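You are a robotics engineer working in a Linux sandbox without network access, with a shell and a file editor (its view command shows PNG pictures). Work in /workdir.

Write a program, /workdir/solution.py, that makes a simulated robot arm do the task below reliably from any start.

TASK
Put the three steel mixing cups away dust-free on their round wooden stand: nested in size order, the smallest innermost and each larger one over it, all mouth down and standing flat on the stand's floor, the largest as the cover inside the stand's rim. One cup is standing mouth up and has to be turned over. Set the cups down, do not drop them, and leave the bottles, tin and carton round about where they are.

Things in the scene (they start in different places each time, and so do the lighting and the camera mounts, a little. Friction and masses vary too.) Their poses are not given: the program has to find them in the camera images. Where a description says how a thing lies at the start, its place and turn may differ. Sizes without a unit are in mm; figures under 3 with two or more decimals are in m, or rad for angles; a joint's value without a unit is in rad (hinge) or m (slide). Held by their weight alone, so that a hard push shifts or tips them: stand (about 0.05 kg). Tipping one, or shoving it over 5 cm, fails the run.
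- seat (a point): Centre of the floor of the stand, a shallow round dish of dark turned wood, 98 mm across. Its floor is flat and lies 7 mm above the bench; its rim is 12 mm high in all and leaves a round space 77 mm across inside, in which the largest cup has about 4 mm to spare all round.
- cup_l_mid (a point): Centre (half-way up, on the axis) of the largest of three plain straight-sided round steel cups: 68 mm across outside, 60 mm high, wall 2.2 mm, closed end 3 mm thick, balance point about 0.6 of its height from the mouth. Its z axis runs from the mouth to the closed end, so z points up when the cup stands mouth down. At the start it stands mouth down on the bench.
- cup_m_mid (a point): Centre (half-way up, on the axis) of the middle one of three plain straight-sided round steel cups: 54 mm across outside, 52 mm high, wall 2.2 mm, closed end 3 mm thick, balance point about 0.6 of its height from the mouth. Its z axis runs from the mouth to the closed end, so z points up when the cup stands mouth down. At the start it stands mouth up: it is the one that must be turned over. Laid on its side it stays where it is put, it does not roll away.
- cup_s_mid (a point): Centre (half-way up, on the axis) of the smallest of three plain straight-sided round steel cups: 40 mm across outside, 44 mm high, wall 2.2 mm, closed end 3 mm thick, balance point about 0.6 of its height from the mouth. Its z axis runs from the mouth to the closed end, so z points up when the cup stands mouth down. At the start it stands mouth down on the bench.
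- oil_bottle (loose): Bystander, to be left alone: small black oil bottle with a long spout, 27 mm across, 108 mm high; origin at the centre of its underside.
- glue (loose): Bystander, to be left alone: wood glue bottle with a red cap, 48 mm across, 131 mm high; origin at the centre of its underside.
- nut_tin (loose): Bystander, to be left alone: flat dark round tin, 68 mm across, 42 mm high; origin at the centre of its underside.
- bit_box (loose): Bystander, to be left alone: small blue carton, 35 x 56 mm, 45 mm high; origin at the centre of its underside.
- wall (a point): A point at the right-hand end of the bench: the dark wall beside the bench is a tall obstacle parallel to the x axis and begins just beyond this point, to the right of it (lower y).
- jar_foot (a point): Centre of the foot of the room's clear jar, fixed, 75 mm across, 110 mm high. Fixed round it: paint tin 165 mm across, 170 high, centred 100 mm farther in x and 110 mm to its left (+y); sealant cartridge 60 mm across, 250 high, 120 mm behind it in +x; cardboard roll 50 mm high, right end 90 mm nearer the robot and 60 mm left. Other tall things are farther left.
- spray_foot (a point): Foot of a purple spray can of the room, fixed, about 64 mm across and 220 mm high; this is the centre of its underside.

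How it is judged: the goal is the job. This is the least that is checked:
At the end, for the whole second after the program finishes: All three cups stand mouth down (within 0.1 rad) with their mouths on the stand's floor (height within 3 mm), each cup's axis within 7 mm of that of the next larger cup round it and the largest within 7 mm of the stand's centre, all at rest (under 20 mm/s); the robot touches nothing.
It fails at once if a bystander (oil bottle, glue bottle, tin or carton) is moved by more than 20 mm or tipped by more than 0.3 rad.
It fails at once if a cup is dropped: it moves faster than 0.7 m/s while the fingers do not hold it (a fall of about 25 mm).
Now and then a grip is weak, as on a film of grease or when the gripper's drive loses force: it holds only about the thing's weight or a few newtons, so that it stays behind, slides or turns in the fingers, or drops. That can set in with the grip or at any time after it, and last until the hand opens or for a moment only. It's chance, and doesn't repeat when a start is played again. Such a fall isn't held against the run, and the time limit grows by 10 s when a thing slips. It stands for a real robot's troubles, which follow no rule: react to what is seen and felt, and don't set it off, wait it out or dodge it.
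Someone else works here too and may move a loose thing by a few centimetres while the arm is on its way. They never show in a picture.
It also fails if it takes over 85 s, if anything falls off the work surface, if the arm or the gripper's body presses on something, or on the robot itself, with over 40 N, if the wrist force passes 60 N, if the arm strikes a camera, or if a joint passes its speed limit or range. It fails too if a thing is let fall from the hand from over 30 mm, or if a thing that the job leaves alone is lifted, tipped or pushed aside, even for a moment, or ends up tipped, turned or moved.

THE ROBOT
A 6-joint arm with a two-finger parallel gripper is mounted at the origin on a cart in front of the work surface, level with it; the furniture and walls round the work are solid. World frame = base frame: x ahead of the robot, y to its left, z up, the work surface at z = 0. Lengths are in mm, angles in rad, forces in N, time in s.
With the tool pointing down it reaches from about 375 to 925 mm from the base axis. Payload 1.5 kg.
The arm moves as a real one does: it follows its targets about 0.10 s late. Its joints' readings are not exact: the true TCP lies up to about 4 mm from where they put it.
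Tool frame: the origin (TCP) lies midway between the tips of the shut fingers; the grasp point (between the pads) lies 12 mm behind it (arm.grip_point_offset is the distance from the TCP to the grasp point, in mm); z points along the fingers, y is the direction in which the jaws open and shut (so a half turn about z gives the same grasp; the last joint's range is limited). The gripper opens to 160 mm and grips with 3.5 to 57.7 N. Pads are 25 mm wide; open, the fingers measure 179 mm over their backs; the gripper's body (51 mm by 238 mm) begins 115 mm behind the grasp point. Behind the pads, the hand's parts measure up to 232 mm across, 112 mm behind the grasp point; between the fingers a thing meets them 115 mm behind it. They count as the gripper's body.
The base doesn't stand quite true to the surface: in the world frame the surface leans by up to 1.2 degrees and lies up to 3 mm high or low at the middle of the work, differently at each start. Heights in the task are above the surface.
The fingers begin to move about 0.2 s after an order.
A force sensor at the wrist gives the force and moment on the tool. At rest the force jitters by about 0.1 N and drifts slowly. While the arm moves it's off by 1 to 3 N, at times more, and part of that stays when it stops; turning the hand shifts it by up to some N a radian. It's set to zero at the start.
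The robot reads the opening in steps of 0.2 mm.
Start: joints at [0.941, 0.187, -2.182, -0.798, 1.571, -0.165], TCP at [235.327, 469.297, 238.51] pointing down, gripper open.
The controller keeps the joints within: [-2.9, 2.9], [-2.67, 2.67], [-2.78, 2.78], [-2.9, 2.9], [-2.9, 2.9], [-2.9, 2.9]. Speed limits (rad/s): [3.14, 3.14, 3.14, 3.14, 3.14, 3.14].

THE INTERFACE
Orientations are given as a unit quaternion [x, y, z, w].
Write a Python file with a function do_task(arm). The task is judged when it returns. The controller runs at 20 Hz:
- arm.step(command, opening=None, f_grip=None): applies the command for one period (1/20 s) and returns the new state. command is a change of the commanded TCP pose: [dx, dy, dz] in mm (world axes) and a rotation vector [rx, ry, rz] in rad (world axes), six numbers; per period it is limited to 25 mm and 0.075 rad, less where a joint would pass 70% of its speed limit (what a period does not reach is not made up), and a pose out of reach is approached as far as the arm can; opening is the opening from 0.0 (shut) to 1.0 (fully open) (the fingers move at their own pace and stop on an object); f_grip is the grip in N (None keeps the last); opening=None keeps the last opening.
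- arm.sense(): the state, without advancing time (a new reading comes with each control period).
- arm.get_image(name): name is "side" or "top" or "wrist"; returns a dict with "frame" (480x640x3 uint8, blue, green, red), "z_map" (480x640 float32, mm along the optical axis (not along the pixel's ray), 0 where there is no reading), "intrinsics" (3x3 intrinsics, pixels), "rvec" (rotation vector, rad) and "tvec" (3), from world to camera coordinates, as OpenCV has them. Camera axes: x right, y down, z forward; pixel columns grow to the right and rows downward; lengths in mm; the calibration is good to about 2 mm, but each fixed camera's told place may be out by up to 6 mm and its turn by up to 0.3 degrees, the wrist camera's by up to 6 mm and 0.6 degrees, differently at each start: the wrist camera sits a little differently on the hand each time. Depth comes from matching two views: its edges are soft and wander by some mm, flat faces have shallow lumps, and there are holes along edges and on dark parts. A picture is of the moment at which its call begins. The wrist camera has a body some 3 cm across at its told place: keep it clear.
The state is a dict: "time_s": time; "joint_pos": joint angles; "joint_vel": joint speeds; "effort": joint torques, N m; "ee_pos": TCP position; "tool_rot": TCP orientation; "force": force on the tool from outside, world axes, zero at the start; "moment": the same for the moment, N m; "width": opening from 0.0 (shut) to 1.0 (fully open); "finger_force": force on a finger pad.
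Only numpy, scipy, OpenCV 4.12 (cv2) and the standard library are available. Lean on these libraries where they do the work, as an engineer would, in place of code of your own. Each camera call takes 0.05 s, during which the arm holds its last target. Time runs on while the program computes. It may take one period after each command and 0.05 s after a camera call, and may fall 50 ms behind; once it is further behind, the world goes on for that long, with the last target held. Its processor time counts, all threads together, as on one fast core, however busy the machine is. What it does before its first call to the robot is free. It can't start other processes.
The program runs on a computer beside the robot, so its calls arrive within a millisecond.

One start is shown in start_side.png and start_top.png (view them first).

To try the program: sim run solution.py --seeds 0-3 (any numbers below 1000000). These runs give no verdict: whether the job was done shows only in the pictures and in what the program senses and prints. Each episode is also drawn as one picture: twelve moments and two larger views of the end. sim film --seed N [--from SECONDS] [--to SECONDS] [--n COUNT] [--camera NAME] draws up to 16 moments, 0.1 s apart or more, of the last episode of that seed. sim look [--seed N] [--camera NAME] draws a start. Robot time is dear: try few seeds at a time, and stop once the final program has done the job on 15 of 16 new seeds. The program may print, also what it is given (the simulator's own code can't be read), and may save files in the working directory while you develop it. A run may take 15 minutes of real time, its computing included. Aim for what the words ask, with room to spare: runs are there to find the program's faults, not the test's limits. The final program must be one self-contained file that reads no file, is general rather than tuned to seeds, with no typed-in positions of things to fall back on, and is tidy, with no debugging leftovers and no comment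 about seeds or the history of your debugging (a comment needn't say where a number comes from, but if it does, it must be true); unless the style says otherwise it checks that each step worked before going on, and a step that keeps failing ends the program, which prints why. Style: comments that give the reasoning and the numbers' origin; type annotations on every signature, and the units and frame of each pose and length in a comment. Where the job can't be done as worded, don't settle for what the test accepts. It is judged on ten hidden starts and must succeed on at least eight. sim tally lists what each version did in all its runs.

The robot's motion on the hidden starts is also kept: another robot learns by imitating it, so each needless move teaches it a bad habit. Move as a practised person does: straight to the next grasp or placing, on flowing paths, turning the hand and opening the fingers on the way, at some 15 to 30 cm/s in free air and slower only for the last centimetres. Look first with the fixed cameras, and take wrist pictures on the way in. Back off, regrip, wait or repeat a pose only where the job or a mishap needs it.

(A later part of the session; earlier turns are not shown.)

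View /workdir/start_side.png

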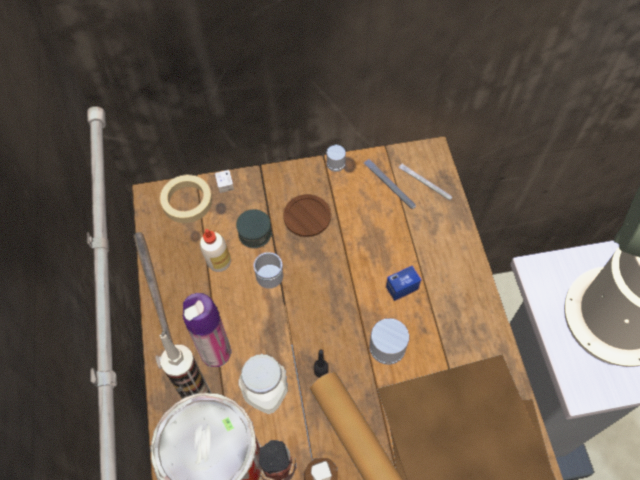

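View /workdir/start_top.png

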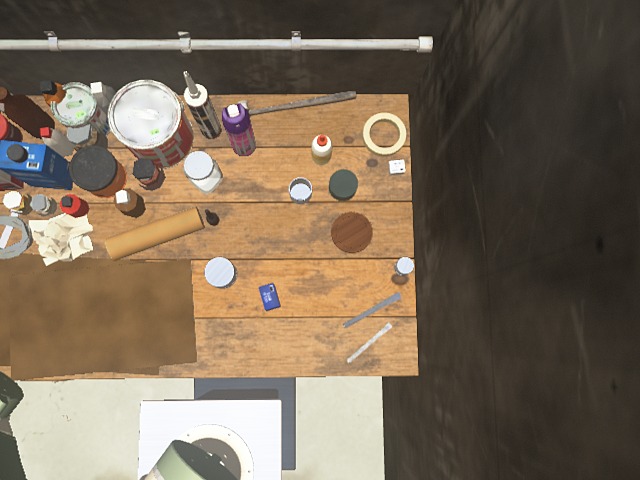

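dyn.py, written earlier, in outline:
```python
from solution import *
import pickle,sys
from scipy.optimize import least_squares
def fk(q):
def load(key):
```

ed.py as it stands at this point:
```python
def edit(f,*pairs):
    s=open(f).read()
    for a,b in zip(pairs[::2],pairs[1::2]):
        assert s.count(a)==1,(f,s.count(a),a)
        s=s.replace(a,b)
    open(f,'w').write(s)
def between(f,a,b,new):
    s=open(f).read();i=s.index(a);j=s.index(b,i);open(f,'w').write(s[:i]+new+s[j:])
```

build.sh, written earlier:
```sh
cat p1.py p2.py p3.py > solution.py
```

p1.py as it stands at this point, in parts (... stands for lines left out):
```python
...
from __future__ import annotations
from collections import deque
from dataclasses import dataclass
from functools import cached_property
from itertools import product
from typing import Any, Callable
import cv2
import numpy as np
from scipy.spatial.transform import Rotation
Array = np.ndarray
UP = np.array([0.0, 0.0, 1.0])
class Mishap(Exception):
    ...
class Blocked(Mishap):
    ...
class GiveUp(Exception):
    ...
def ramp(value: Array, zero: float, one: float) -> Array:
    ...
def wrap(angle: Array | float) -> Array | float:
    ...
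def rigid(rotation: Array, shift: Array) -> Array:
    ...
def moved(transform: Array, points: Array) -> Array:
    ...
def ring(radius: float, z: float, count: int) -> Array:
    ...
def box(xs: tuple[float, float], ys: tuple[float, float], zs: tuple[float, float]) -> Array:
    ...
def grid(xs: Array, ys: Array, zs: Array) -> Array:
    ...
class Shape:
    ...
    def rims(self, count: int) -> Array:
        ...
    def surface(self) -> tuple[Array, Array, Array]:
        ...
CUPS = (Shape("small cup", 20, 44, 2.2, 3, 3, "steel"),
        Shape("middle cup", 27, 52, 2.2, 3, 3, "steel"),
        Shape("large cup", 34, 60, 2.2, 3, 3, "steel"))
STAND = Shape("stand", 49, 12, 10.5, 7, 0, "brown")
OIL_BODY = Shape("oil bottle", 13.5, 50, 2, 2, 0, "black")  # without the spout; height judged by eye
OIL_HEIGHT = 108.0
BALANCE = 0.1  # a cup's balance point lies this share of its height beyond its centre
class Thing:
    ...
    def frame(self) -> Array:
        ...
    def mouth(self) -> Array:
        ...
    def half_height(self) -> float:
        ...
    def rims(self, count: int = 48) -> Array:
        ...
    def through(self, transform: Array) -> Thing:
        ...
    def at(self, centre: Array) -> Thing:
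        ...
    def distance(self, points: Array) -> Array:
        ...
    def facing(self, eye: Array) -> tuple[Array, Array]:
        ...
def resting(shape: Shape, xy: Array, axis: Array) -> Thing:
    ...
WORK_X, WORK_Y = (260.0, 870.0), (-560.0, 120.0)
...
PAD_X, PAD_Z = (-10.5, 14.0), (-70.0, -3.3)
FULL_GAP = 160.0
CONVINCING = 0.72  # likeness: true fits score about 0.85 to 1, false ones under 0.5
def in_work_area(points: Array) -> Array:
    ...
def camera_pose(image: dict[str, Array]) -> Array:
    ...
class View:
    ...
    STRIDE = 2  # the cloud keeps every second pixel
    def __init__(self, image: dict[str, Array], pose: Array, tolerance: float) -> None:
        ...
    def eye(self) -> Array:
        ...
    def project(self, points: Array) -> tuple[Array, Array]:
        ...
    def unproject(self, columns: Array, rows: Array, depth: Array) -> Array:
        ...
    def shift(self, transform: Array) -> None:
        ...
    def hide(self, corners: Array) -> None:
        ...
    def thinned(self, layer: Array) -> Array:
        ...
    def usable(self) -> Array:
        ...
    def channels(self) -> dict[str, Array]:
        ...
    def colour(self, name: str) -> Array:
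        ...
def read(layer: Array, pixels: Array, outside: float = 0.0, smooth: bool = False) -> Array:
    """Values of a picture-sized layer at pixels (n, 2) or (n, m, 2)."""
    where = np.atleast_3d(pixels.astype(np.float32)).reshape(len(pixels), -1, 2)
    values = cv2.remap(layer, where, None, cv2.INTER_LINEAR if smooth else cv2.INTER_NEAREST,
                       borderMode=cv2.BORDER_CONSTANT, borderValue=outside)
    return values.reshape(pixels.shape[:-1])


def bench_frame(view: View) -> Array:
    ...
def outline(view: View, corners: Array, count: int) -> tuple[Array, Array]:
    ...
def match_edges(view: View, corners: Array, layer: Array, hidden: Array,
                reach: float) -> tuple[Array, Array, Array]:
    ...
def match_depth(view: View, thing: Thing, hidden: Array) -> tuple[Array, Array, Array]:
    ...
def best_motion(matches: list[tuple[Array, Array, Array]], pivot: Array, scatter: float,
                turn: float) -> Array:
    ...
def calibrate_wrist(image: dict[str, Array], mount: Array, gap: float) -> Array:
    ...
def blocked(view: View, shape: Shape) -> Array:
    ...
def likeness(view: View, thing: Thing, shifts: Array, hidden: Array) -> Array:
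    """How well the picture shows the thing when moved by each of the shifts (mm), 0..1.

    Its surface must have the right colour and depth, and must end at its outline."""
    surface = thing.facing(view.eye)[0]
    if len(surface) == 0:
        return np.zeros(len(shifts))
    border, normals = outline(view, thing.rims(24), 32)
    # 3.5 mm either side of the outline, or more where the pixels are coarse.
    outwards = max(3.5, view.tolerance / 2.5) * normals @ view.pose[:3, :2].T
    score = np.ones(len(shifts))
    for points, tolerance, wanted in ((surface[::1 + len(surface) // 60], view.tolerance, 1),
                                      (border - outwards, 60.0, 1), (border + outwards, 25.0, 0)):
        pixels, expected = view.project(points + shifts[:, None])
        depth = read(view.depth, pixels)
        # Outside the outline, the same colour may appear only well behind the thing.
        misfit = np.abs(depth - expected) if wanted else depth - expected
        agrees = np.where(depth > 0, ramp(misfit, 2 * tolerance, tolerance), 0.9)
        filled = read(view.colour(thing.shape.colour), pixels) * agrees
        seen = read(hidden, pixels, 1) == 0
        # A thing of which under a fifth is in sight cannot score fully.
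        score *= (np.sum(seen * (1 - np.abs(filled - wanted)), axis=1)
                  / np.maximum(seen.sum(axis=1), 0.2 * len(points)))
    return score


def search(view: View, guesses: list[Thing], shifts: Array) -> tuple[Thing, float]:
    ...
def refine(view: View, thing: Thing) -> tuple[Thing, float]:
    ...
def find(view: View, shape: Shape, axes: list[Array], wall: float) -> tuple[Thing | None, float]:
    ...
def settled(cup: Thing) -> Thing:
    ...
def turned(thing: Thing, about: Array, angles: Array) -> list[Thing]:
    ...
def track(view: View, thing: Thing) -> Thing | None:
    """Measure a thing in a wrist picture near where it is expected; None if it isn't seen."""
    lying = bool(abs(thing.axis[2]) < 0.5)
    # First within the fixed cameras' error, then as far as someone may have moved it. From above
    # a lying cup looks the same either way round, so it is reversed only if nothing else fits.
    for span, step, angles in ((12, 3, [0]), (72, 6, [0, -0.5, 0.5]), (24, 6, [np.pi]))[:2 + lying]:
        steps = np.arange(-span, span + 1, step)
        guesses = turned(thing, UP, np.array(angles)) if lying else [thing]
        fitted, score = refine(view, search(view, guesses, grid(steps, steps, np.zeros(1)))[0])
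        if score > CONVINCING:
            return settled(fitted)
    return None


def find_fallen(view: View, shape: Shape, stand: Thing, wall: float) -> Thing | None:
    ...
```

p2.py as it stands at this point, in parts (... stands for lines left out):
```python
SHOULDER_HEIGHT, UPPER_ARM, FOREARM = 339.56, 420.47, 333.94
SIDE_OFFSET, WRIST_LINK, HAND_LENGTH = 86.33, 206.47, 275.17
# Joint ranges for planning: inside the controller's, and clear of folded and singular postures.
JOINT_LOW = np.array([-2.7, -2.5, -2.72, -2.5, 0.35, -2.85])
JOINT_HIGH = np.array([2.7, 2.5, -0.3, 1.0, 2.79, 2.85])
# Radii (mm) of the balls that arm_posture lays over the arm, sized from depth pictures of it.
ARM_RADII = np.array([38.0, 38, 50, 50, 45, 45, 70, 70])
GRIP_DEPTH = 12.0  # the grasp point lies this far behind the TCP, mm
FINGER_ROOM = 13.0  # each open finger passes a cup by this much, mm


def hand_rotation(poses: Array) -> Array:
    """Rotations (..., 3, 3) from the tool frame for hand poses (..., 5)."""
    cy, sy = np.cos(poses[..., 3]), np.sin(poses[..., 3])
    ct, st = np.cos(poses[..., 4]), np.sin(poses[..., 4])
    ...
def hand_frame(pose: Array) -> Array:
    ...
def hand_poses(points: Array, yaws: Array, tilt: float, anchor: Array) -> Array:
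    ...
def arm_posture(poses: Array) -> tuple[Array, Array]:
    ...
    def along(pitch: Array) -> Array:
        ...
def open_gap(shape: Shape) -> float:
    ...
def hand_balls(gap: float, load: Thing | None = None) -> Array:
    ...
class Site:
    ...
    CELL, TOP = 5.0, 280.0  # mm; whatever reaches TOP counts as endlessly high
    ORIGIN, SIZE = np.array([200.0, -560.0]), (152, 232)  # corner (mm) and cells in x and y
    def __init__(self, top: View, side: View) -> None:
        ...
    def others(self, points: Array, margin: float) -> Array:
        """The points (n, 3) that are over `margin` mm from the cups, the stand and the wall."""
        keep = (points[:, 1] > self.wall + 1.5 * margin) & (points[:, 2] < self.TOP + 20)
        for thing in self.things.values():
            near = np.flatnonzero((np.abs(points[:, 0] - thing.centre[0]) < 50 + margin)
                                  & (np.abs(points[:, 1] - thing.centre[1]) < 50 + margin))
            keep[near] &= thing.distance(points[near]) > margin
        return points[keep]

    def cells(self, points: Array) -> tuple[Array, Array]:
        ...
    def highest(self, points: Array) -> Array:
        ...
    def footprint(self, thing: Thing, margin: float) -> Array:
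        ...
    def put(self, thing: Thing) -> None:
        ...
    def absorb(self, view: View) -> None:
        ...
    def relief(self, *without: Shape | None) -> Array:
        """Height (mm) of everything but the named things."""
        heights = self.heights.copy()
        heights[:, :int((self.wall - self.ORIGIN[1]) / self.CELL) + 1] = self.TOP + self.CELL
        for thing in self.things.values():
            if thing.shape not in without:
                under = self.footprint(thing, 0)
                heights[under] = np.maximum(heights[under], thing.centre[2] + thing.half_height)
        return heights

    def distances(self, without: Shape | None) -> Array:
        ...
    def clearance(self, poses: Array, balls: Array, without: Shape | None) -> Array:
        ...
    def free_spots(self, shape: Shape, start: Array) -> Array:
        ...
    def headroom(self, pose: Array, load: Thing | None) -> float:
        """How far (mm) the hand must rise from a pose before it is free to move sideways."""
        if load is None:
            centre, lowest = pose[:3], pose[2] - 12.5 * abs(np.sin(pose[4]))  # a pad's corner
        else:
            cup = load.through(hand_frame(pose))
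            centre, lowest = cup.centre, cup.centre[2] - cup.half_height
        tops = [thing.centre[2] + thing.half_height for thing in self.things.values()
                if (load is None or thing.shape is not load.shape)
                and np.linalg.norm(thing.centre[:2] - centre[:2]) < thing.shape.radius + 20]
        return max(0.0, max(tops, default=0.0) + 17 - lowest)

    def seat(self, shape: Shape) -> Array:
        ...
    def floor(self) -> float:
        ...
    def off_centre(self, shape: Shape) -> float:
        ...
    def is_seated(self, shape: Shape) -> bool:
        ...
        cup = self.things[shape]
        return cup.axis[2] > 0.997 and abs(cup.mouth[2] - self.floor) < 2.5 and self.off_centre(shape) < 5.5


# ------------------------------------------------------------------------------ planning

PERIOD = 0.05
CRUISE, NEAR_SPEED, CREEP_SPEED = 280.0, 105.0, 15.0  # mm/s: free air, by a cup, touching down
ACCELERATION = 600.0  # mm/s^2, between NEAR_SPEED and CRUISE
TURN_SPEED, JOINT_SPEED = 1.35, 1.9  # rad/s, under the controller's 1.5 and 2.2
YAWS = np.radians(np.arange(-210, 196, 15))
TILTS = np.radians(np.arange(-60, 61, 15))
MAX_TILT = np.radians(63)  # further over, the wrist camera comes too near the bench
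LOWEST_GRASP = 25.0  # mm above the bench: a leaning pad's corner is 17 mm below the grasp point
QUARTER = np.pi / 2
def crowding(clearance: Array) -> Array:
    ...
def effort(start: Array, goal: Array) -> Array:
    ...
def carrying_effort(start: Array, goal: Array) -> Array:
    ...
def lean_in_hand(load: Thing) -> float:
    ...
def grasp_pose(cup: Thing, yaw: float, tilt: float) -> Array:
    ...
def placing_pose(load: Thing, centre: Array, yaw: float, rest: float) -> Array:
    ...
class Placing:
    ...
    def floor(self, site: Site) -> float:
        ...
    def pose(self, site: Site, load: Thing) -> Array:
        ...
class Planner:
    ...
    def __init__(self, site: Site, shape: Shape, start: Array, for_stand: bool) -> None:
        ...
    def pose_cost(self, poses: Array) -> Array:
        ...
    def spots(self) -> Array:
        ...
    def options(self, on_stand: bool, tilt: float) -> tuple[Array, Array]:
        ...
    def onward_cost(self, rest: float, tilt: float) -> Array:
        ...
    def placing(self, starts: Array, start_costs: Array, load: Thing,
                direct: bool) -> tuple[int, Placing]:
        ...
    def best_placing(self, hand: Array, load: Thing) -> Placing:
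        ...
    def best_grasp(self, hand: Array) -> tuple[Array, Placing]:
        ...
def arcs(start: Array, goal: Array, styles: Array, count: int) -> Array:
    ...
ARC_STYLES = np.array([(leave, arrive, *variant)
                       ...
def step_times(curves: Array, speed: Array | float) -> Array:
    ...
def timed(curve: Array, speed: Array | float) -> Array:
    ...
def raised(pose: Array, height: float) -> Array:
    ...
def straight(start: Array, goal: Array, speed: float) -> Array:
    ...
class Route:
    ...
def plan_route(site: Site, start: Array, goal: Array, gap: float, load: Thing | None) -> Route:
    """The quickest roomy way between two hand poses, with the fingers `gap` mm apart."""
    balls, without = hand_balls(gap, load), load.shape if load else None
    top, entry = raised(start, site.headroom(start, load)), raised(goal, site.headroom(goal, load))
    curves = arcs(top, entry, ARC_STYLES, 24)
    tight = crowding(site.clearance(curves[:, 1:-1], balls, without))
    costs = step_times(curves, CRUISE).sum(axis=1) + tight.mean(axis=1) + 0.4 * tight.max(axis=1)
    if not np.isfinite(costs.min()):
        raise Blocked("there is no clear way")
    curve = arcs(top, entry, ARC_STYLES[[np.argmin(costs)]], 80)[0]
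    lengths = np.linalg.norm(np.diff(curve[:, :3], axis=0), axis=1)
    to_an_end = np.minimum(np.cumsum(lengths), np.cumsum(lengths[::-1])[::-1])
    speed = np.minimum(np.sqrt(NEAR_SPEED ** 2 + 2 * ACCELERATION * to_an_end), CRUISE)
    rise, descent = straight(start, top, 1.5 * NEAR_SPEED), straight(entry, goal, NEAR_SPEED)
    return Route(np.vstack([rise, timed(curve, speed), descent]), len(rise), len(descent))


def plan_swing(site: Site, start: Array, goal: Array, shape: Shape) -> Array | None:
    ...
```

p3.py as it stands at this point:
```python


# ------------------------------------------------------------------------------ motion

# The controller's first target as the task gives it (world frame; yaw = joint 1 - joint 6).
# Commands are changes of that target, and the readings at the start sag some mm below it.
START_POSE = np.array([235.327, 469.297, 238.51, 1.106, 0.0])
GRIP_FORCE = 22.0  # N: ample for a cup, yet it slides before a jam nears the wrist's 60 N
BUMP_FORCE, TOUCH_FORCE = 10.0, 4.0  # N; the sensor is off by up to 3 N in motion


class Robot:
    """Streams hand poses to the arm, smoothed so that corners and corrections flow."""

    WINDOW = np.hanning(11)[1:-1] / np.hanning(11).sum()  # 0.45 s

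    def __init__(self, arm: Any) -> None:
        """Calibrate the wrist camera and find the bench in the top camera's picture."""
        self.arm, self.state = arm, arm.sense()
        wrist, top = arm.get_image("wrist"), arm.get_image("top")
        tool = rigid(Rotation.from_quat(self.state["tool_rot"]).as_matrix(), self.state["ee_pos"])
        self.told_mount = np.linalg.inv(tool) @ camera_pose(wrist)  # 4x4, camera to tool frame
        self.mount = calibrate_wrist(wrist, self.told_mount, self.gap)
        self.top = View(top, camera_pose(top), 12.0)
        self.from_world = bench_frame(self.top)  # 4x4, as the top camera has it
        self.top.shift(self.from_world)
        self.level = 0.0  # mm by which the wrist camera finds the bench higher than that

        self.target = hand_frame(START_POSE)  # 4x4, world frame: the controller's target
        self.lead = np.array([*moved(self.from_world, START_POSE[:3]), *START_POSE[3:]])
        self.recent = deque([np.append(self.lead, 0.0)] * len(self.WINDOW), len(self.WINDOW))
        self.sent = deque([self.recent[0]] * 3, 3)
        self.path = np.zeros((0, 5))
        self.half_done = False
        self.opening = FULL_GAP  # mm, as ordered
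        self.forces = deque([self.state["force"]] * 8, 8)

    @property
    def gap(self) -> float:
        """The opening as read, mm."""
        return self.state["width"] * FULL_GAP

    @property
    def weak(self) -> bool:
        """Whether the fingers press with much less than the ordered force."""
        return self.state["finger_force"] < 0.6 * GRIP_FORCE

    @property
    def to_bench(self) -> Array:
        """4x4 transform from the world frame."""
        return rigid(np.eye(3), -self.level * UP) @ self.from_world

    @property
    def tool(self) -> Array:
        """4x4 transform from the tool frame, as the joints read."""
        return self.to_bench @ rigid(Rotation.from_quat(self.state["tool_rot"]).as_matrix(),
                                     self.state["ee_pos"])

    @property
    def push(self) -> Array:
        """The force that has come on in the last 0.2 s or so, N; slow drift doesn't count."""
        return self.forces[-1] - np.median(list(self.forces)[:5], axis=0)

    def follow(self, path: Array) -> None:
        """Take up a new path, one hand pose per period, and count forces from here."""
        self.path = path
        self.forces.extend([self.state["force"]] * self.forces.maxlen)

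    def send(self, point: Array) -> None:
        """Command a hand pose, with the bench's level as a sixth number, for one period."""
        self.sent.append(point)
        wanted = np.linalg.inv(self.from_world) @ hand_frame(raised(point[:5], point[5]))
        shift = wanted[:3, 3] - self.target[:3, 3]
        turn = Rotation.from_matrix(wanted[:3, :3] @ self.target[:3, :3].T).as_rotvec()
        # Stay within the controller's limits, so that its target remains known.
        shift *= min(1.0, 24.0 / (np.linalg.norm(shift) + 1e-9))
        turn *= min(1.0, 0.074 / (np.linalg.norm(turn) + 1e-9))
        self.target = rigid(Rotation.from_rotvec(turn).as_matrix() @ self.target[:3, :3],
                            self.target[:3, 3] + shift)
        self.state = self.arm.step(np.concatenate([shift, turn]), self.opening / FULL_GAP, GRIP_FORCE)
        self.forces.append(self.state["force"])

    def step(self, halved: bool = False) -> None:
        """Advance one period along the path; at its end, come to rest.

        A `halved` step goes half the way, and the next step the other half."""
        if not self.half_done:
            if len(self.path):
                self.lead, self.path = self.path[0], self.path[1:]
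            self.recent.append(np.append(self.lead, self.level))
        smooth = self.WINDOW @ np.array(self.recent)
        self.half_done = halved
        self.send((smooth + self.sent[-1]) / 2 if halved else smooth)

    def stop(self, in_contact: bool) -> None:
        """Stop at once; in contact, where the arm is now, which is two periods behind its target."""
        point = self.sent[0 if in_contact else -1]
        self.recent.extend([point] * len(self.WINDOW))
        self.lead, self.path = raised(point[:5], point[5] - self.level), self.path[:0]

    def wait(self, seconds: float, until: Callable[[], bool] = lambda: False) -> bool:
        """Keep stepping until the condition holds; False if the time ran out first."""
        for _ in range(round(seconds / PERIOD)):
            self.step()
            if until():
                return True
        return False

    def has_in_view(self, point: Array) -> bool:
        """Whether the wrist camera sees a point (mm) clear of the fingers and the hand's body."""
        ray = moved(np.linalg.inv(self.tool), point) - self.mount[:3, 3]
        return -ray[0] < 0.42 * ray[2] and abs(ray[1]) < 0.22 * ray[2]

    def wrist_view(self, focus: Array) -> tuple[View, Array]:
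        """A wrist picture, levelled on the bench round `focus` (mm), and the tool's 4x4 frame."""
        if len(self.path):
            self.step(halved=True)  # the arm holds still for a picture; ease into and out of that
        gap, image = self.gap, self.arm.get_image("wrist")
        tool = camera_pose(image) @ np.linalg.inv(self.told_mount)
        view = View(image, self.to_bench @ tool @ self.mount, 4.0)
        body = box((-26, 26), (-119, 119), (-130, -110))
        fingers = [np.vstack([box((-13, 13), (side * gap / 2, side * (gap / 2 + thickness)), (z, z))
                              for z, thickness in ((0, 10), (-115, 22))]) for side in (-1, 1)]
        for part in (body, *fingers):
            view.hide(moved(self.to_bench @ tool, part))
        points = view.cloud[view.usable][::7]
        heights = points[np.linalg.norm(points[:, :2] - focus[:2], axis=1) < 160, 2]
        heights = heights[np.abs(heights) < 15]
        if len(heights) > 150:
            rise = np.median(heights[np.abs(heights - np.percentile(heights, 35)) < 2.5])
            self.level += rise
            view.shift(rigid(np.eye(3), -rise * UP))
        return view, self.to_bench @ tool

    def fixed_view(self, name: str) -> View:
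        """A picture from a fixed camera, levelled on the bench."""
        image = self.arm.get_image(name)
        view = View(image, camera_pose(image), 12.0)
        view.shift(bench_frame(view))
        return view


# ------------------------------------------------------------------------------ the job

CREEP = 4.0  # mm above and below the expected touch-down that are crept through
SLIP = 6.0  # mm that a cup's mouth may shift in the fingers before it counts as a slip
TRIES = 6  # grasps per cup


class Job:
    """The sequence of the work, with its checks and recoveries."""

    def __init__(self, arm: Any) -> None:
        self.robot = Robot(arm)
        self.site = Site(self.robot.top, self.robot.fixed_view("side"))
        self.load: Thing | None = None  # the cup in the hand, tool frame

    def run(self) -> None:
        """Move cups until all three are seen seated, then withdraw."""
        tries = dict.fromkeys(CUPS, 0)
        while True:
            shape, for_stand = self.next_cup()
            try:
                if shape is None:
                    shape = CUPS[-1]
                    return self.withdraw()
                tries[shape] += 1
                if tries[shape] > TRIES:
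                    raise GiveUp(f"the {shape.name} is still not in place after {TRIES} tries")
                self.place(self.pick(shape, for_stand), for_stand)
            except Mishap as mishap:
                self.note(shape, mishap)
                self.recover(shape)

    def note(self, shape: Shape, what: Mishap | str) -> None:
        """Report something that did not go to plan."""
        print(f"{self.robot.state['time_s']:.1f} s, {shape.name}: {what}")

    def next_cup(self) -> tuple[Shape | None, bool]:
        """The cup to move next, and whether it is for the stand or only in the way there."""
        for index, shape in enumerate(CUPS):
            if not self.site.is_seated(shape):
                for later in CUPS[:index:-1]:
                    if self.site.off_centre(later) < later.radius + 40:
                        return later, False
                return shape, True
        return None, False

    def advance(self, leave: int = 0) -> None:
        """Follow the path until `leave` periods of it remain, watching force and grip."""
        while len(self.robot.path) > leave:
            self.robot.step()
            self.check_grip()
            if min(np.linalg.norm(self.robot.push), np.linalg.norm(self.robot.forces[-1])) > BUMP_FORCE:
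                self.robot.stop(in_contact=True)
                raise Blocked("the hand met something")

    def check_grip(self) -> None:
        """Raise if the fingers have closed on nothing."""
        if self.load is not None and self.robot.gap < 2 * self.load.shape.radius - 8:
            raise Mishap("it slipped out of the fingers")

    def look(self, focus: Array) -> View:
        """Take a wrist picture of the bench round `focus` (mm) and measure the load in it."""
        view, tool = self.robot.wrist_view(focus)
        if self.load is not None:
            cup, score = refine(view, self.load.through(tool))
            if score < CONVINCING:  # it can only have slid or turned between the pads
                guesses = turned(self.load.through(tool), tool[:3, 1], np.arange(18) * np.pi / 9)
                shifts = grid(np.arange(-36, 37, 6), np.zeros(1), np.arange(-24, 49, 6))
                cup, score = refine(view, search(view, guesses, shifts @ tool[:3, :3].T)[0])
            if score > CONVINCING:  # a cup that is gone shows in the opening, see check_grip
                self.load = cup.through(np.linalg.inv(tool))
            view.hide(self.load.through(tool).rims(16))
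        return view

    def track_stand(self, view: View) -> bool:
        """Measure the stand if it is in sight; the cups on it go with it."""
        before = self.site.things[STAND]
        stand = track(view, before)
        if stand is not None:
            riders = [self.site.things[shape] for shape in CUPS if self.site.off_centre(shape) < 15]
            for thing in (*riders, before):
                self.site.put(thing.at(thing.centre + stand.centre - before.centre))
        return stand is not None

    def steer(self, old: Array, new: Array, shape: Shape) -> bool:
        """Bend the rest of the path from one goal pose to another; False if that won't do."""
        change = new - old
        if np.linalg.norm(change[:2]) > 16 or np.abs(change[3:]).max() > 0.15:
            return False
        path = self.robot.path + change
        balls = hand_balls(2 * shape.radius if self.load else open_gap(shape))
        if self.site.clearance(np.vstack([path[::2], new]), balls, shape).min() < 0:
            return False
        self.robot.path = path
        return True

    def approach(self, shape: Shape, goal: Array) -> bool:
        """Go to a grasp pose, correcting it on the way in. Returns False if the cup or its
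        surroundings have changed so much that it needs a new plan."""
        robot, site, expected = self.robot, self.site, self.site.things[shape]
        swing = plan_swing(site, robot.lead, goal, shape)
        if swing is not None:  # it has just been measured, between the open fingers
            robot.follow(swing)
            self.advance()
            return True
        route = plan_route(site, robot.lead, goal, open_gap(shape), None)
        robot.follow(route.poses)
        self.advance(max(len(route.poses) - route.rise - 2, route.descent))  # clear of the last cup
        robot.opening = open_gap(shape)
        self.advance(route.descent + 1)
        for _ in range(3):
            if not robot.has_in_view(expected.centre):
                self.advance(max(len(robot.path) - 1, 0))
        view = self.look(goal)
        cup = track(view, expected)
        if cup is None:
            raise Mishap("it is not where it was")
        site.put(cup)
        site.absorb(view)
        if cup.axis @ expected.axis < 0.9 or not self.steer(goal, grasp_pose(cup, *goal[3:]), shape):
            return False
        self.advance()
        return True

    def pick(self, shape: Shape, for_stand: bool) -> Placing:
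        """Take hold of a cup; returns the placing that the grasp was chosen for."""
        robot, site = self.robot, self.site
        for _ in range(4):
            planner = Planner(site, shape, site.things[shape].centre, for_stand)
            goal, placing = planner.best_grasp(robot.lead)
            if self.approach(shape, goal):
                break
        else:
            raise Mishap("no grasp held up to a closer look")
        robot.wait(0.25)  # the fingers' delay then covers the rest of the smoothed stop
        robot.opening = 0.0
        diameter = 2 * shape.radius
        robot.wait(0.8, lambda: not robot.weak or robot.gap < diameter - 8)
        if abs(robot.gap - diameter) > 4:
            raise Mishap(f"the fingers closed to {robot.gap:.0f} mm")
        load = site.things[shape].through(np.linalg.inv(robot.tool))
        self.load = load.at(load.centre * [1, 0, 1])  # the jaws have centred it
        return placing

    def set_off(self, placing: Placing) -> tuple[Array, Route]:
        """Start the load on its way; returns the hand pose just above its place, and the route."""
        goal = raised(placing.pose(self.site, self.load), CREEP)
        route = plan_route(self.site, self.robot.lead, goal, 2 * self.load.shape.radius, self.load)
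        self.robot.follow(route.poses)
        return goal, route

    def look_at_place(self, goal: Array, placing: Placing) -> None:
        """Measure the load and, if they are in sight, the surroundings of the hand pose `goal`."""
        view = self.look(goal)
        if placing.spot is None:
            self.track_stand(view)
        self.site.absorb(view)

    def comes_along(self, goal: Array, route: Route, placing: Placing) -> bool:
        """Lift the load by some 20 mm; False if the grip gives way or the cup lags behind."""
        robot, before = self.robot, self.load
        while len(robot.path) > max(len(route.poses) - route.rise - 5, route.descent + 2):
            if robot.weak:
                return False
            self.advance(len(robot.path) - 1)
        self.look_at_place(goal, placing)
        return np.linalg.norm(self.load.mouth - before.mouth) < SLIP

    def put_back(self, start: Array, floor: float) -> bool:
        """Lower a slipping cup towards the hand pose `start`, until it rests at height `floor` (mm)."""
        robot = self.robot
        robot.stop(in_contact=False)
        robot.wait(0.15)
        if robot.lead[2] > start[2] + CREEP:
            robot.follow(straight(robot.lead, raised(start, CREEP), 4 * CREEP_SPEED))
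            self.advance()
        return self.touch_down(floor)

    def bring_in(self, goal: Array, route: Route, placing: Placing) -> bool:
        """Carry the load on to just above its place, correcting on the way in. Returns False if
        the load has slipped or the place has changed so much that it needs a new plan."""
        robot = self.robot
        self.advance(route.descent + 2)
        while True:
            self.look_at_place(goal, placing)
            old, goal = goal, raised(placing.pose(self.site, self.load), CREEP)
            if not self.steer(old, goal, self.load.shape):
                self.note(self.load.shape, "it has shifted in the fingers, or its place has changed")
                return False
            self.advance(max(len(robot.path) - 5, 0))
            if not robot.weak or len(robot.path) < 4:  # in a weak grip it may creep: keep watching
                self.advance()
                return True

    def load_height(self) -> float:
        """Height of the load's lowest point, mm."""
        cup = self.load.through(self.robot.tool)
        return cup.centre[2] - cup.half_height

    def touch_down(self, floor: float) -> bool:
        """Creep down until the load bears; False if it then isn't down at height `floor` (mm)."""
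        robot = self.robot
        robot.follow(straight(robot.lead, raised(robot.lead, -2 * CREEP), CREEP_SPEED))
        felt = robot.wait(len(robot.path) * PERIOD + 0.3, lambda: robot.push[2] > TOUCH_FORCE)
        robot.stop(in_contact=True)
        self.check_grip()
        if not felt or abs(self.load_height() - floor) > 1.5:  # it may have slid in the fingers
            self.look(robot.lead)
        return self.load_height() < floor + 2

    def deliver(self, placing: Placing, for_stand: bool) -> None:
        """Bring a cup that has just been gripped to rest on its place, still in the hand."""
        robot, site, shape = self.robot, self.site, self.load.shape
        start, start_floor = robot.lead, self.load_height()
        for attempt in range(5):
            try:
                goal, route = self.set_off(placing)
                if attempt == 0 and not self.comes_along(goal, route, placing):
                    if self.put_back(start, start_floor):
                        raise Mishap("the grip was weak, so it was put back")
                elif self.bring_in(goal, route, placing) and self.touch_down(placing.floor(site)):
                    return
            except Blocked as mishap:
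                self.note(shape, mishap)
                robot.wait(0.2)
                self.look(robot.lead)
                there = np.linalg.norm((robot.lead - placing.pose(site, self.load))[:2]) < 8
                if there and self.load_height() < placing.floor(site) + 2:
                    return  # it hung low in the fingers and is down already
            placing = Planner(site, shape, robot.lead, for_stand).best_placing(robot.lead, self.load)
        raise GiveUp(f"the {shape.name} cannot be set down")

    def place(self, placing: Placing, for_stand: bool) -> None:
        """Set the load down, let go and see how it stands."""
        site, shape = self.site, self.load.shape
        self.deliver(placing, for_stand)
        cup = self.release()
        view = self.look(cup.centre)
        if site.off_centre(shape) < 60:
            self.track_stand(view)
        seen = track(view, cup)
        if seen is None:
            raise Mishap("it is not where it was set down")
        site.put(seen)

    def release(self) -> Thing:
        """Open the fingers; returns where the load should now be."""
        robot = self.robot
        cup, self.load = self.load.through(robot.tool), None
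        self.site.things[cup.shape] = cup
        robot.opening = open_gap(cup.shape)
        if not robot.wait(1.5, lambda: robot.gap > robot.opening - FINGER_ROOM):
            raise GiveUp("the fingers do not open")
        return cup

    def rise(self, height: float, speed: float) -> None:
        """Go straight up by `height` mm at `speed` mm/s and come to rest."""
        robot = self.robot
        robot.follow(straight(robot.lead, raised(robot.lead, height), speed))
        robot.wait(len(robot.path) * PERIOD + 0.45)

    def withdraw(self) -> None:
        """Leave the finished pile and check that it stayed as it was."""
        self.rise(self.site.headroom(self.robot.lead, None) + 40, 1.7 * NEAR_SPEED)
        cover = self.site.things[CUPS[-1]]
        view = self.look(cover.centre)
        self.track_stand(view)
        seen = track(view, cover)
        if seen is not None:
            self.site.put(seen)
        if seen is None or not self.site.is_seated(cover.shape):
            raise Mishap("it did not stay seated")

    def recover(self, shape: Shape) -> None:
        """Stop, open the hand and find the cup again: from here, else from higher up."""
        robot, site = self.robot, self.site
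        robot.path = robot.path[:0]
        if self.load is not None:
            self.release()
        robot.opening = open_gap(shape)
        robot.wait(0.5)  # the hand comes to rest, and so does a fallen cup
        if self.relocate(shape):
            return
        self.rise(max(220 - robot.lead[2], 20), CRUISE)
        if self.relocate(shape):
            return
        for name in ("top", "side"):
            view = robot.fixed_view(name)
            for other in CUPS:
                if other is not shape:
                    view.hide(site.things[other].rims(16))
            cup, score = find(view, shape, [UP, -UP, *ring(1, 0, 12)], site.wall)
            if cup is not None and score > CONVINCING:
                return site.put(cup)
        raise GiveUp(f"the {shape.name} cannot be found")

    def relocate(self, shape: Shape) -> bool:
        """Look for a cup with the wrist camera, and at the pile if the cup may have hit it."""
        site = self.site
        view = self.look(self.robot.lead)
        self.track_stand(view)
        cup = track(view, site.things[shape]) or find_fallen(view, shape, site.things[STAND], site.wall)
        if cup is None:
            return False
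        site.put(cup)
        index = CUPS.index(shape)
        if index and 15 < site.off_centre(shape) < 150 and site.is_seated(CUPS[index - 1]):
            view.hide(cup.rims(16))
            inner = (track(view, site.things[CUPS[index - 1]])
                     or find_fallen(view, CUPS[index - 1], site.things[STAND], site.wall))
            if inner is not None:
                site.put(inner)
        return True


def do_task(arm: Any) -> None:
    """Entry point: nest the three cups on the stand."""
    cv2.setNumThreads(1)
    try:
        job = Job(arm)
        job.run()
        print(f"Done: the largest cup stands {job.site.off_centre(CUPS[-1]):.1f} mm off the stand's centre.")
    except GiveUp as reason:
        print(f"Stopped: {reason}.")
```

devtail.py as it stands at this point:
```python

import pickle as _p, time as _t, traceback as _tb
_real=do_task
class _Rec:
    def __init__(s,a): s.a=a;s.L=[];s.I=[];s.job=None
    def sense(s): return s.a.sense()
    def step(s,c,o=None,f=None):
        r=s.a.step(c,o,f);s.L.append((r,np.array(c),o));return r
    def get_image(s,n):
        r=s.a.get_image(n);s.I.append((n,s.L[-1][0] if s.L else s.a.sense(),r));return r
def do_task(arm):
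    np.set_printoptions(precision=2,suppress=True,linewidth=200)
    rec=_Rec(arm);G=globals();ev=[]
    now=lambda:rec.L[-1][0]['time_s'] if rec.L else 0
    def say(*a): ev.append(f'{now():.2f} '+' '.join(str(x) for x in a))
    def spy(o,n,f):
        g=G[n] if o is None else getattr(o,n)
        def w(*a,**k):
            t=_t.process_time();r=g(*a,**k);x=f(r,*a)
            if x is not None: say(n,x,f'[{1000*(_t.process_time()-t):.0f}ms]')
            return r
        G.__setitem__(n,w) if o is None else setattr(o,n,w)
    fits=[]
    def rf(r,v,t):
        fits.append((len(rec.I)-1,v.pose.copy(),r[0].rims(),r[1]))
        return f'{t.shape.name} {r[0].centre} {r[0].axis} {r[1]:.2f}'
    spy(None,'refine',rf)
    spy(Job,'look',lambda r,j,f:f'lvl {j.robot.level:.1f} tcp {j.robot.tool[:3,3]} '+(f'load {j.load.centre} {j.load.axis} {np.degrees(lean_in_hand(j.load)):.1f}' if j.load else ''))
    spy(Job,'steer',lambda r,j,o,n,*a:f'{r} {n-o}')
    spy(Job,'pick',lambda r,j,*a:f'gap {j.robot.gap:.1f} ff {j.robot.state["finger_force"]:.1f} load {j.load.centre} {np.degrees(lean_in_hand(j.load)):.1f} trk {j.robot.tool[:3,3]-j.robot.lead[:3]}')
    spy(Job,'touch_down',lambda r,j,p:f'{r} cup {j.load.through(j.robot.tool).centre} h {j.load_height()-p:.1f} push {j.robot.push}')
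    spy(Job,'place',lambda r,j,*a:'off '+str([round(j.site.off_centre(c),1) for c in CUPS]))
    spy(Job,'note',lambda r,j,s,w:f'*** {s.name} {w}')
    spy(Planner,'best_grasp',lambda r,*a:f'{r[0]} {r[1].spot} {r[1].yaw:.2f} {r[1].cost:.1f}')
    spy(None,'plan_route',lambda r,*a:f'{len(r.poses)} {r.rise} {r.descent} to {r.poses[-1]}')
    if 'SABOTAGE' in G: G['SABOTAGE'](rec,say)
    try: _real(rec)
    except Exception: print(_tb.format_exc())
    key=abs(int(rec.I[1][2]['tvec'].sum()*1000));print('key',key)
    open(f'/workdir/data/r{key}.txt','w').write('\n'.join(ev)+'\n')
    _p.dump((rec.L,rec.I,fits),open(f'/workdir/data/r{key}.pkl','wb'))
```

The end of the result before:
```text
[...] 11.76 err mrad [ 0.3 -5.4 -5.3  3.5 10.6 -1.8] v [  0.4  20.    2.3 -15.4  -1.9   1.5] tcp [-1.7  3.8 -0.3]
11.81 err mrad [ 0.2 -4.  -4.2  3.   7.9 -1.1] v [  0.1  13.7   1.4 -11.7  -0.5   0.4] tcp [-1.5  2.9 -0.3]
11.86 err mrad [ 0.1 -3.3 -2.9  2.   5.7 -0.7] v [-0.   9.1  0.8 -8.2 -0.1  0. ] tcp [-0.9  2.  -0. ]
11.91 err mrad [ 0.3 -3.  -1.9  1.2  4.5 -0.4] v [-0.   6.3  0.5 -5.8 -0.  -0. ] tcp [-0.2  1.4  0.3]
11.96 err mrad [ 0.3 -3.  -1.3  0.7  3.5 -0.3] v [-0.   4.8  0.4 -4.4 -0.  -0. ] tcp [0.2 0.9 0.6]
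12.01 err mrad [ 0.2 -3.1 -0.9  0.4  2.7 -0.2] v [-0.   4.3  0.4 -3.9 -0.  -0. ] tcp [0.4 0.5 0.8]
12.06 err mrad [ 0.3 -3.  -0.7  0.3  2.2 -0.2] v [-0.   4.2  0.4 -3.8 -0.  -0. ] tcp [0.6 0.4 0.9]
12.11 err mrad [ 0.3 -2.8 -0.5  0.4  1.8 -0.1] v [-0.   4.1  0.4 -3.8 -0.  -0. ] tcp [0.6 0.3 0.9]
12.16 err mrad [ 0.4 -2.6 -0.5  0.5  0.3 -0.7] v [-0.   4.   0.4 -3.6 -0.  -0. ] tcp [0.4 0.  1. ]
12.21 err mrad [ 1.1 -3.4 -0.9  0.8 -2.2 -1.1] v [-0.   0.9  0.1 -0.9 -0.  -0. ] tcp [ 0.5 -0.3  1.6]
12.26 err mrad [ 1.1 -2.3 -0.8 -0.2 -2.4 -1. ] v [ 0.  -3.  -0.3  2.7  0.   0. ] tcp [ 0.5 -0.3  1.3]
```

```bash
cd /workdir; cat > dyn2.py <<'E'
from dyn import *
keys=[1542203,1599851,1615505,1577226,1614136,1611705]
N=16;rows=[];ys=[];seqs=[]
for key in keys:
    t,P,q,qm,pm=load(key);k=np.round(np.cumsum(np.r_[0,np.round(np.diff(t)/.05)])).astype(int);idx=np.searchsorted(k,np.arange(k[-1]+1),'right')-1
    Q=q[idx];seqs.append((t,P[idx],k,pm));dq=np.diff(Q,axis=0,prepend=Q[:1])
    for i in np.flatnonzero(k>40): rows.append(dq[k[i]-N+1:k[i]+1][::-1]);ys.append(qm[i]-q[i])
A=np.array(rows);Y=np.array(ys)
np.set_printoptions(precision=2)
for j in range(6):
    h=np.linalg.lstsq(A[:,:,j],Y[:,j],rcond=None)[0];print(j,'step resp',1+h,'res mrad',np.std(Y[:,j]-A[:,:,j]@h)*1e3)
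h=np.linalg.lstsq(A[:,:,:3].transpose(0,2,1).reshape(-1,N),Y[:,:3].ravel(),rcond=None)[0];imp=np.diff(np.r_[0,1+h,1]);print(imp)
for g,a in((0,1),(.5,1),(.5,.5),(.7,1),(.7,.5),(.8,.6),(.9,.5),(1,.4)):
    E=[];J=[]
    for t,Pu,k,pm in seqs:
        M=np.stack([np.interp(np.arange(len(Pu)),k,pm[:,c]) for c in range(3)],1);trim=np.zeros((len(Pu)+20,3));d=np.zeros(3);out=M.copy();real=set(k)
        for i in range(2,len(Pu)):
            trim[i+20-1]=-g*d*[1,1,0] if i in real else trim[i+20-2]
            out[i]=M[i]+imp@trim[i+20-len(imp):i+20][::-1]
            if i in real: d+=a*(out[i]-(Pu[i-1]+Pu[i-2]+trim[i+18]+trim[i+17])/2-d)
        v=np.diff(Pu,axis=0,prepend=Pu[:1]);sel=(np.hypot(v[:,0],v[:,1])<.3)&(v[:,2]<-3.5)
        E+=list(np.linalg.norm((out-Pu)[sel,:2],axis=1));J.append(np.std(np.diff(out[:,:2],2,axis=0)))
    print(g,a,np.percentile(E,[50,90,99,100]),np.mean(J))
E
python3 dyn2.py
```

```text
0 step resp [-0.02  0.26  0.8   1.02  1.05  1.01  1.05  0.99  1.01  1.    0.99  1.01  0.98  1.02  0.98  1.01] res mrad 0.8541154030574224
1 step resp [-0.06  0.31  0.75  1.03  1.07  1.05  1.03  1.01  1.    0.99  0.99  1.    0.99  1.02  0.98  1.04] res mrad 1.5521734040910247
2 step resp [-0.04  0.32  0.83  0.93  1.13  0.9   1.12  0.85  1.15  0.83  1.16  0.84  1.13  0.85  1.09  0.9 ] res mrad 2.0580622632279906
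3 step resp [0.03 0.46 0.83 0.91 0.96 0.99 1.   1.01 0.99 1.   0.99 0.99 1.   0.99 1.01 0.99] res mrad 1.2401786460868232
4 step resp [0.05 0.57 0.78 0.84 0.99 0.95 1.02 0.95 1.06 0.94 1.07 0.92 1.05 0.91 1.04 0.94] res mrad 1.3004593770867363
5 step resp [0.07 0.51 0.77 0.92 0.96 0.99 0.99 1.01 0.99 1.01 1.   1.   1.   1.   1.   1.  ] res mrad 0.2688521332535061
[-0.05  0.36  0.49  0.21  0.07 -0.05  0.01 -0.04  0.02 -0.03  0.02 -0.01 -0.    0.01 -0.01  0.01  0.  ]
0 1 [1.21 4.16 5.71 6.39] 1.023113335786731
0.5 1 [0.87 2.48 4.03 4.86] 1.094416595458387
0.5 0.5 [0.85 2.39 4.01 4.72] 1.038216248846242
0.7 1 [0.94 2.32 4.34 5.06] 1.1354381246375378
0.7 0.5 [0.94 2.04 3.95 5.36] 1.0483847451007062
0.8 0.6 [0.86 2.17 4.06 5.79] 1.0713993489651465
0.9 0.5 [0.93 2.36 4.33 6.45] 1.0607177071129834
1 0.4 [1.05 2.59 4.63 7.16] 1.0484930794253087
```

```bash
cd /workdir; python3 - <<'E'
from ed import *
edit('p1.py','''    where = np.atleast_3d(pixels.astype(np.float32)).reshape(len(pixels), -1, 2)
''','''    if pixels.size == 0:
        return np.zeros(pixels.shape[:-1], layer.dtype)
    where = pixels.astype(np.float32).reshape(len(pixels), -1, 2)
''','''        seen = read(hidden, pixels, 1) == 0
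        # A thing of which under a fifth is in sight cannot score fully.
''','''        # Where something else stands in front, a miss counts little.
        in_front = wanted * (depth > 0) * (depth < expected - 25)
        seen = (read(hidden, pixels, 1) == 0) * (1 - 0.75 * in_front)
        # A thing of which under a fifth is in sight cannot score fully.
''','''    lying = bool(''','''    if view.project(thing.centre)[1] < 60:  # beside or behind the camera
        return None
    lying = bool(''')
edit('p2.py','''        for thing in self.things.values():
            near = np.flatnonzero(''','''        keep &= np.hypot(*(points[:, :2] - self.things[STAND].centre[:2]).T) > STAND.radius
        for thing in self.things.values():
            near = np.flatnonzero(''','''"""The points (n, 3) that are over `margin` mm from the cups, the stand and the wall."""''','''"""The points (n, 3) not on the stand and over `margin` mm from it, the cups and the wall."""''',
'default=0.0) + 17 - lowest','default=0.0) + HEADROOM - lowest','''FINGER_ROOM = 13.0''','''HEADROOM = 17.0  # mm kept over a cup, the stand or the bench while moving sideways
FINGER_ROOM = 13.0''',
'''CRUISE, NEAR_SPEED, CREEP_SPEED = 280.0, 105.0, 15.0  # mm/s: free air, by a cup, touching down
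''','''CRUISE, NEAR_SPEED = 280.0, 105.0  # mm/s in free air and close by a cup
AIM_SPEED, CREEP_SPEED = 50.0, 14.0  # mm/s just before going over a cup, and touching down
''','''    return Route(np.vstack([rise, timed''','''    if load is not None and entry[2] - goal[2] > 2 * HEADROOM:
        # The joints take some 0.3 s to catch up after a turn, and the cups have under 5 mm of play.
        brim = raised(entry, -HEADROOM)
        descent = np.vstack([straight(entry, brim, AIM_SPEED), straight(brim, goal, NEAR_SPEED)])
    return Route(np.vstack([rise, timed''')
between('p3.py','    def send(','    def step(','''    def send(self, point: Array) -> None:
        """Command a hand pose, with the bench's level as a sixth number, for one period."""
        self.sent.append(point)
        wanted = np.linalg.inv(self.from_world) @ hand_frame(raised(point[:5], point[5]))
        shift = wanted[:3, 3] - LAG_GAIN * self.lag - self.target[:3, 3]
        turn = Rotation.from_matrix(wanted[:3, :3] @ self.target[:3, :3].T).as_rotvec()
        # Stay within the controller's limits, so that its target remains known.
        shift *= min(1.0, 24.0 / (np.linalg.norm(shift) + 1e-9))
        turn *= min(1.0, 0.074 / (np.linalg.norm(turn) + 1e-9))
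        self.target = rigid(Rotation.from_rotvec(turn).as_matrix() @ self.target[:3, :3],
                            self.target[:3, 3] + shift)
        self.state = self.arm.step(np.concatenate([shift, turn]), self.opening / FULL_GAP, GRIP_FORCE)
        self.forces.append(self.state["force"])
        # The arm should be where its targets were 1.5 periods ago; what it lacks sideways is lag.
        miss = (self.state["ee_pos"] - np.mean(self.earlier_targets, axis=0)) * [1, 1, 0]
        self.lag += 0.5 * (miss - self.lag)
        self.earlier_targets.append(self.target[:3, 3])

''')
edit('p3.py','''        self.lead = np.array([*moved''','''        self.earlier_targets = deque([START_POSE[:3]] * 2, 2)  # world frame
        self.lag = np.zeros(3)  # mm, world frame
        self.lead = np.array([*moved''','''        tool = camera_pose(image) @ np''','''        self.earlier_targets.append(self.target[:3, 3])
        tool = camera_pose(image) @ np''','''BUMP_FORCE, TOUCH''','''LAG_GAIN = 0.65  # share of the sideways lag that is made up; about the best on logged motion
BUMP_FORCE, TOUCH''','''        path = self.robot.path + change
        balls = hand_balls(2 * shape.radius if self.load else open_gap(shape))
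        if self.site.clearance(np.vstack([path[::2], new]), balls, shape).min() < 0:
            return False
        self.robot.path = path
''','''        if self.site.clearance(new, hand_balls(open_gap(shape)), shape) < 0:
            return False  # what is clear at the goal is clear straight above it too
        self.robot.path = self.robot.path + change
''','''        felt = robot.wait(len(robot.path) * PERIOD + 0.3, lambda: robot.push[2] > TOUCH_FORCE)
''','''        # A weak grip lets the cup slide before the force tells, hence the limit on height.
        robot.wait(len(robot.path) * PERIOD + 0.3,
                   lambda: robot.push[2] > TOUCH_FORCE or self.load_height() < floor - 2)
        felt = robot.push[2] > TOUCH_FORCE
''','''        robot.path = robot.path[:0]
        if self.load is not None:
            self.release()
        robot.opening = open_gap(shape)
        robot.wait(0.5)  # the hand comes to rest, and so does a fallen cup
''','''        unsettled = len(robot.path) > 0 or robot.gap < 2 * shape.radius - 8
        robot.follow(robot.path[:0])
        self.release(shape)
        if unsettled:
            robot.wait(0.4)  # the hand comes to rest, and so does a fallen cup
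''','''        cup = self.release()
''','''        self.release(shape)
        cup = site.things[shape]
''')
between('p3.py','    def release(','    def rise(','''    def release(self, shape: Shape) -> None:
        """Open the fingers round a cup; if it was held, take it to be where the hand had it."""
        robot = self.robot
        if self.load is not None:
            self.site.things[shape], self.load = self.load.through(robot.tool), None
        robot.opening = open_gap(shape)
        if not robot.wait(1.5, lambda: robot.gap > robot.opening - FINGER_ROOM):
            raise GiveUp("the fingers do not open")

''')
edit('devtail.py','''    if 'SABOTAGE' in G''','''    _st=Robot.send;last=[99.,None]
    _in=Job.__init__
    def ini(j,a): _in(j,a);last[1]=j
    Job.__init__=ini
    def snd(r,p):
        _st(r,p);j=last[1]
        if j and j.load is not None and j.load.shape is not CUPS[0]:
            m=j.load.through(r.tool).mouth;inner=j.site.things[CUPS[CUPS.index(j.load.shape)-1]];h=m[2]-inner.centre[2]-inner.half_height
            if last[0]>0>=h and np.hypot(*(m-inner.centre)[:2])<20: say('ENTRY',(m-inner.centre)[:2],'vs seat',(m-j.site.seat(j.load.shape))[:2])
            last[0]=h
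    Robot.send=snd
    if 'SABOTAGE' in G''')
E
sh build.sh; OMP_NUM_THREADS=1 python3 t6.py | grep -c FAIL; sim run dev.py --seeds 7-12; for f in $(ls -t data/r*.txt | head -6); do echo $f; grep -e ENTRY -e touch_down $f; done
```

```text
0
seed 7: ran (29.52 s, 0.47 s of it while the program computed)
  peaks (forces smoothed over 0.04 s; joint_speed as a share of its limit): {'wrist_N': 12.4, 'joint_speed': 0.6}
  printed:
    22.6 s, large cup: the grip was weak, so it was put back
    Done: the largest cup stands 2.0 mm off the stand's centre.
    key 1542203
seed 8: ran (27.42 s, 0.17 s of it while the program computed)
  peaks (forces smoothed over 0.04 s; joint_speed as a share of its limit): {'wrist_N': 14.81, 'joint_speed': 0.59}; upsets: ['cup_l was moved 16 mm at 2.6 s']
  printed:
    Done: the largest cup stands 3.3 mm off the stand's centre.
    key 1599851
seed 9: ran (26.02 s, 0.32 s of it while the program computed)
  peaks (forces smoothed over 0.04 s; joint_speed as a share of its limit): {'wrist_N': 12.92, 'joint_speed': 0.57}; upsets: ['cup_l was moved 22 mm at 3.0 s']
  printed:
    Done: the largest cup stands 1.4 mm off the stand's centre.
    key 1614136
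seed 10: ran (19.33 s, 0.28 s of it while the program computed)
  peaks (forces smoothed over 0.04 s; joint_speed as a share of its limit): {'wrist_N': 15.4, 'joint_speed': 0.58}
  printed:
    6.0 s, small cup: the grip was weak, so it was put back
    Traceback (most recent call last):
      File "/workdir/dev.py", line 1586, in do_task
        try: _real(rec)
             ~~~~~^^^^^
      File "/workdir/dev.py", line 1535, in do_task
        job.run()
        ~~~~~~~^^
      File "/workdir/dev.py", line 1241, in run
        self.place(self.pick(shape, for_stand), for_stand)
        ~~~~~~~~~~^^^^^^^^^^^^^^^^^^^^^^^^^^^^^^^^^^^^^^^^
      File "/workdir/dev.py", line 1557, in w
        t=_t.process_time();r=g(*a,**k);x=f(r,*a)
                              ~^^^^^^^^
      File "/workdir/dev.py", line 1450, in place
        self.deliver(placing, for_stand)
        ~~~~~~~~~~~~^^^^^^^^^^^^^^^^^^^^
      File "/workdir/dev.py", line 1432, in deliver
        if attempt == 0 and not self.comes_along(goal, route, placing):
                                ~~~~~~~~~~~~~~~~^^^^^^^^^^^^^^^^^^^^^^
      File "/workdir/dev.py", line 1377, in comes_along
        self.look_at_place(goal, placing)
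        ~~~~~~~~~~~~~~~~~~^^^^^^^^^^^^^^^
      File "/workdir/dev.py", line 1367, in look_at_place
        self.track_stand(view)
        ~~~~~~~~~~~~~~~~^^^^^^
      File "/workdir/dev.py", line 1291, in track_stand
        stand = track(view, before)
      File "/workdir/dev.py", line 513, in track
        fitted, score = refine(view, search(view, guesses, grid(steps, steps, np.zeros(1)))[0])
                        ~~~~~~^^^^^^^^^^^^^^^^^^^^^^^^^^^^^^^^^^^^^^^^^^^^^^^^^^^^^^^^^^^^^^^^^
      File "/workdir/dev.py", line 1557, in w
        t=_t.process_time();r=g(*a,**k);x=f(r,*a)
                              ~^^^^^^^^
      File "/workdir/dev.py", line 466, in refine
        match_depth(view, thing, hidden)]
        ~~~~~~~~~~~^^^^^^^^^^^^^^^^^^^^^
      File "/workdir/dev.py", line 364, in match_depth
        gaps = view.unproject(*pixels.T, read(view.depth, pixels)) - points
               ~~~~~~~~~~~~~~^^^^^^^^^^^^^^^^^^^^^^^^^^^^^^^^^^^^^
      File "/workdir/dev.py", line 250, in unproject
        return cv2.transform(rays, to_bench).reshape(*depth.shape, 3)
               ^^^^^^^^^^^^^^^^^^^^^^^^^^^^^^^^^^^^^
    AttributeError: 'NoneType' object has no attribute 'reshape'
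    
    key 1611705
seed 11: ran (30.54 s, 0.19 s of it while the program computed)
  peaks (forces smoothed over 0.04 s; joint_speed as a share of its limit): {'wrist_N': 24.43, 'joint_speed': 0.6}
  printed:
    6.2 s, small cup: the grip was weak, so it was put back
    11.5 s, middle cup: it is not where it was
    Done: the largest cup stands 1.2 mm off the stand's centre.
    key 1559103
seed 12: ran (26.68 s, 0.28 s of it while the program computed)
  peaks (forces smoothed over 0.04 s; joint_speed as a share of its limit): {'wrist_N': 12.15, 'joint_speed': 0.6}
  printed:
    Done: the largest cup stands 1.9 mm off the stand's centre.
    key 1567777
seed 7 drawn, picture: /workdir/pics/film_36_7.png
seed 8 drawn, picture: /workdir/pics/film_36_8.png
seed 9 drawn, picture: /workdir/pics/film_36_9.png
seed 10 drawn, picture: /workdir/pics/film_36_10.png
seed 11 drawn, picture: /workdir/pics/film_36_11.png
seed 12 drawn, picture: /workdir/pics/film_36_12.png
6 run
data/r1567777.txt
6.88 touch_down True cup [ 447.49 -218.34   29.51] h 0.6 push [-1.27  1.49  4.71] [34ms]
12.28 touch_down True cup [ 521.37 -303.83   26.96] h -0.1 push [0.4  1.75 5.45] [42ms]
16.78 ENTRY [ 1.14 -1.08] vs seat [ 1.44 -1.62]
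17.53 touch_down True cup [ 448.42 -217.98   33.08] h -0.2 push [-1.11  1.18  5.9 ] [35ms]
22.83 ENTRY [-0.23  0.25] vs seat [ 0.51 -0.35]
23.88 touch_down True cup [ 448.17 -218.18   37.4 ] h -0.0 push [ 0.89 -1.5   0.33] [112ms]
data/r1559103.txt
6.18 touch_down True cup [ 513.91 -423.16   22.75] h 1.2 push [-4.62  4.47 11.31] [27ms]
9.43 touch_down True cup [ 389.62 -283.38   28.76] h -0.5 push [-5.35  6.27 14.29] [41ms]
16.49 touch_down True cup [ 494.95 -237.67   26.02] h -1.0 push [-1.9   3.64  6.16] [46ms]
20.99 ENTRY [ 0.91 -2.91] vs seat [ 0.09 -1.38]
21.64 touch_down True cup [ 389.37 -286.05   33.89] h -3.5 push [-0.88  2.92  4.31] [103ms]
26.89 ENTRY [ 0.98 -3.28] vs seat [ 0.99 -0.88]
27.79 touch_down True cup [ 392.44 -284.78   36.15] h -0.5 push [-4.55  3.25 13.77] [34ms]
data/r1542203.txt
7.33 touch_down True cup [ 547.36 -223.03   28.61] h -0.4 push [-1.73  2.09  5.98] [28ms]
13.22 touch_down True cup [ 396.43 -230.69   26.87] h -0.2 push [-1.77  0.36  6.11] [36ms]
17.73 ENTRY [ 1.42 -0.45] vs seat [ 2.1  -0.58]
18.57 touch_down True cup [ 547.17 -224.43   31.9 ] h -1.4 push [-4.54 -2.1   8.97] [43ms]
22.62 touch_down True cup [491.94 -88.71  29.99] h -0.2 push [-0.47  0.62 -0.08] [75ms]
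25.88 ENTRY [ 1.15 -0.76] vs seat [ 1.72 -1.28]
26.77 touch_down True cup [ 548.19 -222.76   36.33] h -0.9 push [-2.19 -0.33  4.17] [35ms]
data/r1599851.txt
6.42 touch_down True cup [ 456.02 -288.83   28.99] h -0.3 push [-0.52  0.51  4.17] [32ms]
12.07 touch_down True cup [ 345.25 -289.7    26.48] h -0.5 push [0.51 4.26 8.7 ] [37ms]
17.02 ENTRY [ 1.31 -1.31] vs seat [ 1.89 -2.28]
17.77 touch_down True cup [ 455.45 -288.13   32.83] h -0.4 push [0.71 0.94 5.82] [36ms]
23.82 ENTRY [ 0.02 -0.04] vs seat [ 1.18 -0.94]
24.67 touch_down True cup [ 456.87 -290.95   37.58] h 0.3 push [-3.67  3.34  8.68] [42ms]
data/r1614136.txt
6.22 touch_down True cup [515.85 -49.5   29.07] h -0.0 push [-2.34  1.17  9.22] [34ms]
11.72 touch_down True cup [ 470.94 -231.2    27.02] h -0.0 push [-3.22  1.11  5.8 ] [42ms]
16.27 ENTRY [0.22 0.07] vs seat [1.16 0.23]
17.07 touch_down True cup [515.85 -49.86  33.31] h 0.2 push [-2.6  -0.82  5.73] [38ms]
22.42 ENTRY [ 0.12 -0.49] vs seat [1.04 0.03]
23.27 touch_down True cup [515.16 -49.44  37.29] h -0.3 push [-1.71 -0.39  4.17] [38ms]
data/r1611705.txt
5.97 touch_down True cup [ 585.97 -277.21   22.9 ] h 0.0 push [-0.59  0.67 -0.  ] [94ms]
9.68 touch_down True cup [585.09 -54.49  29.48] h 0.0 push [-3.88  1.86  9.65] [36ms]
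15.08 touch_down True cup [421.74  -1.88  26.85] h -0.2 push [-1.77 -1.79  9.62] [33ms]
```

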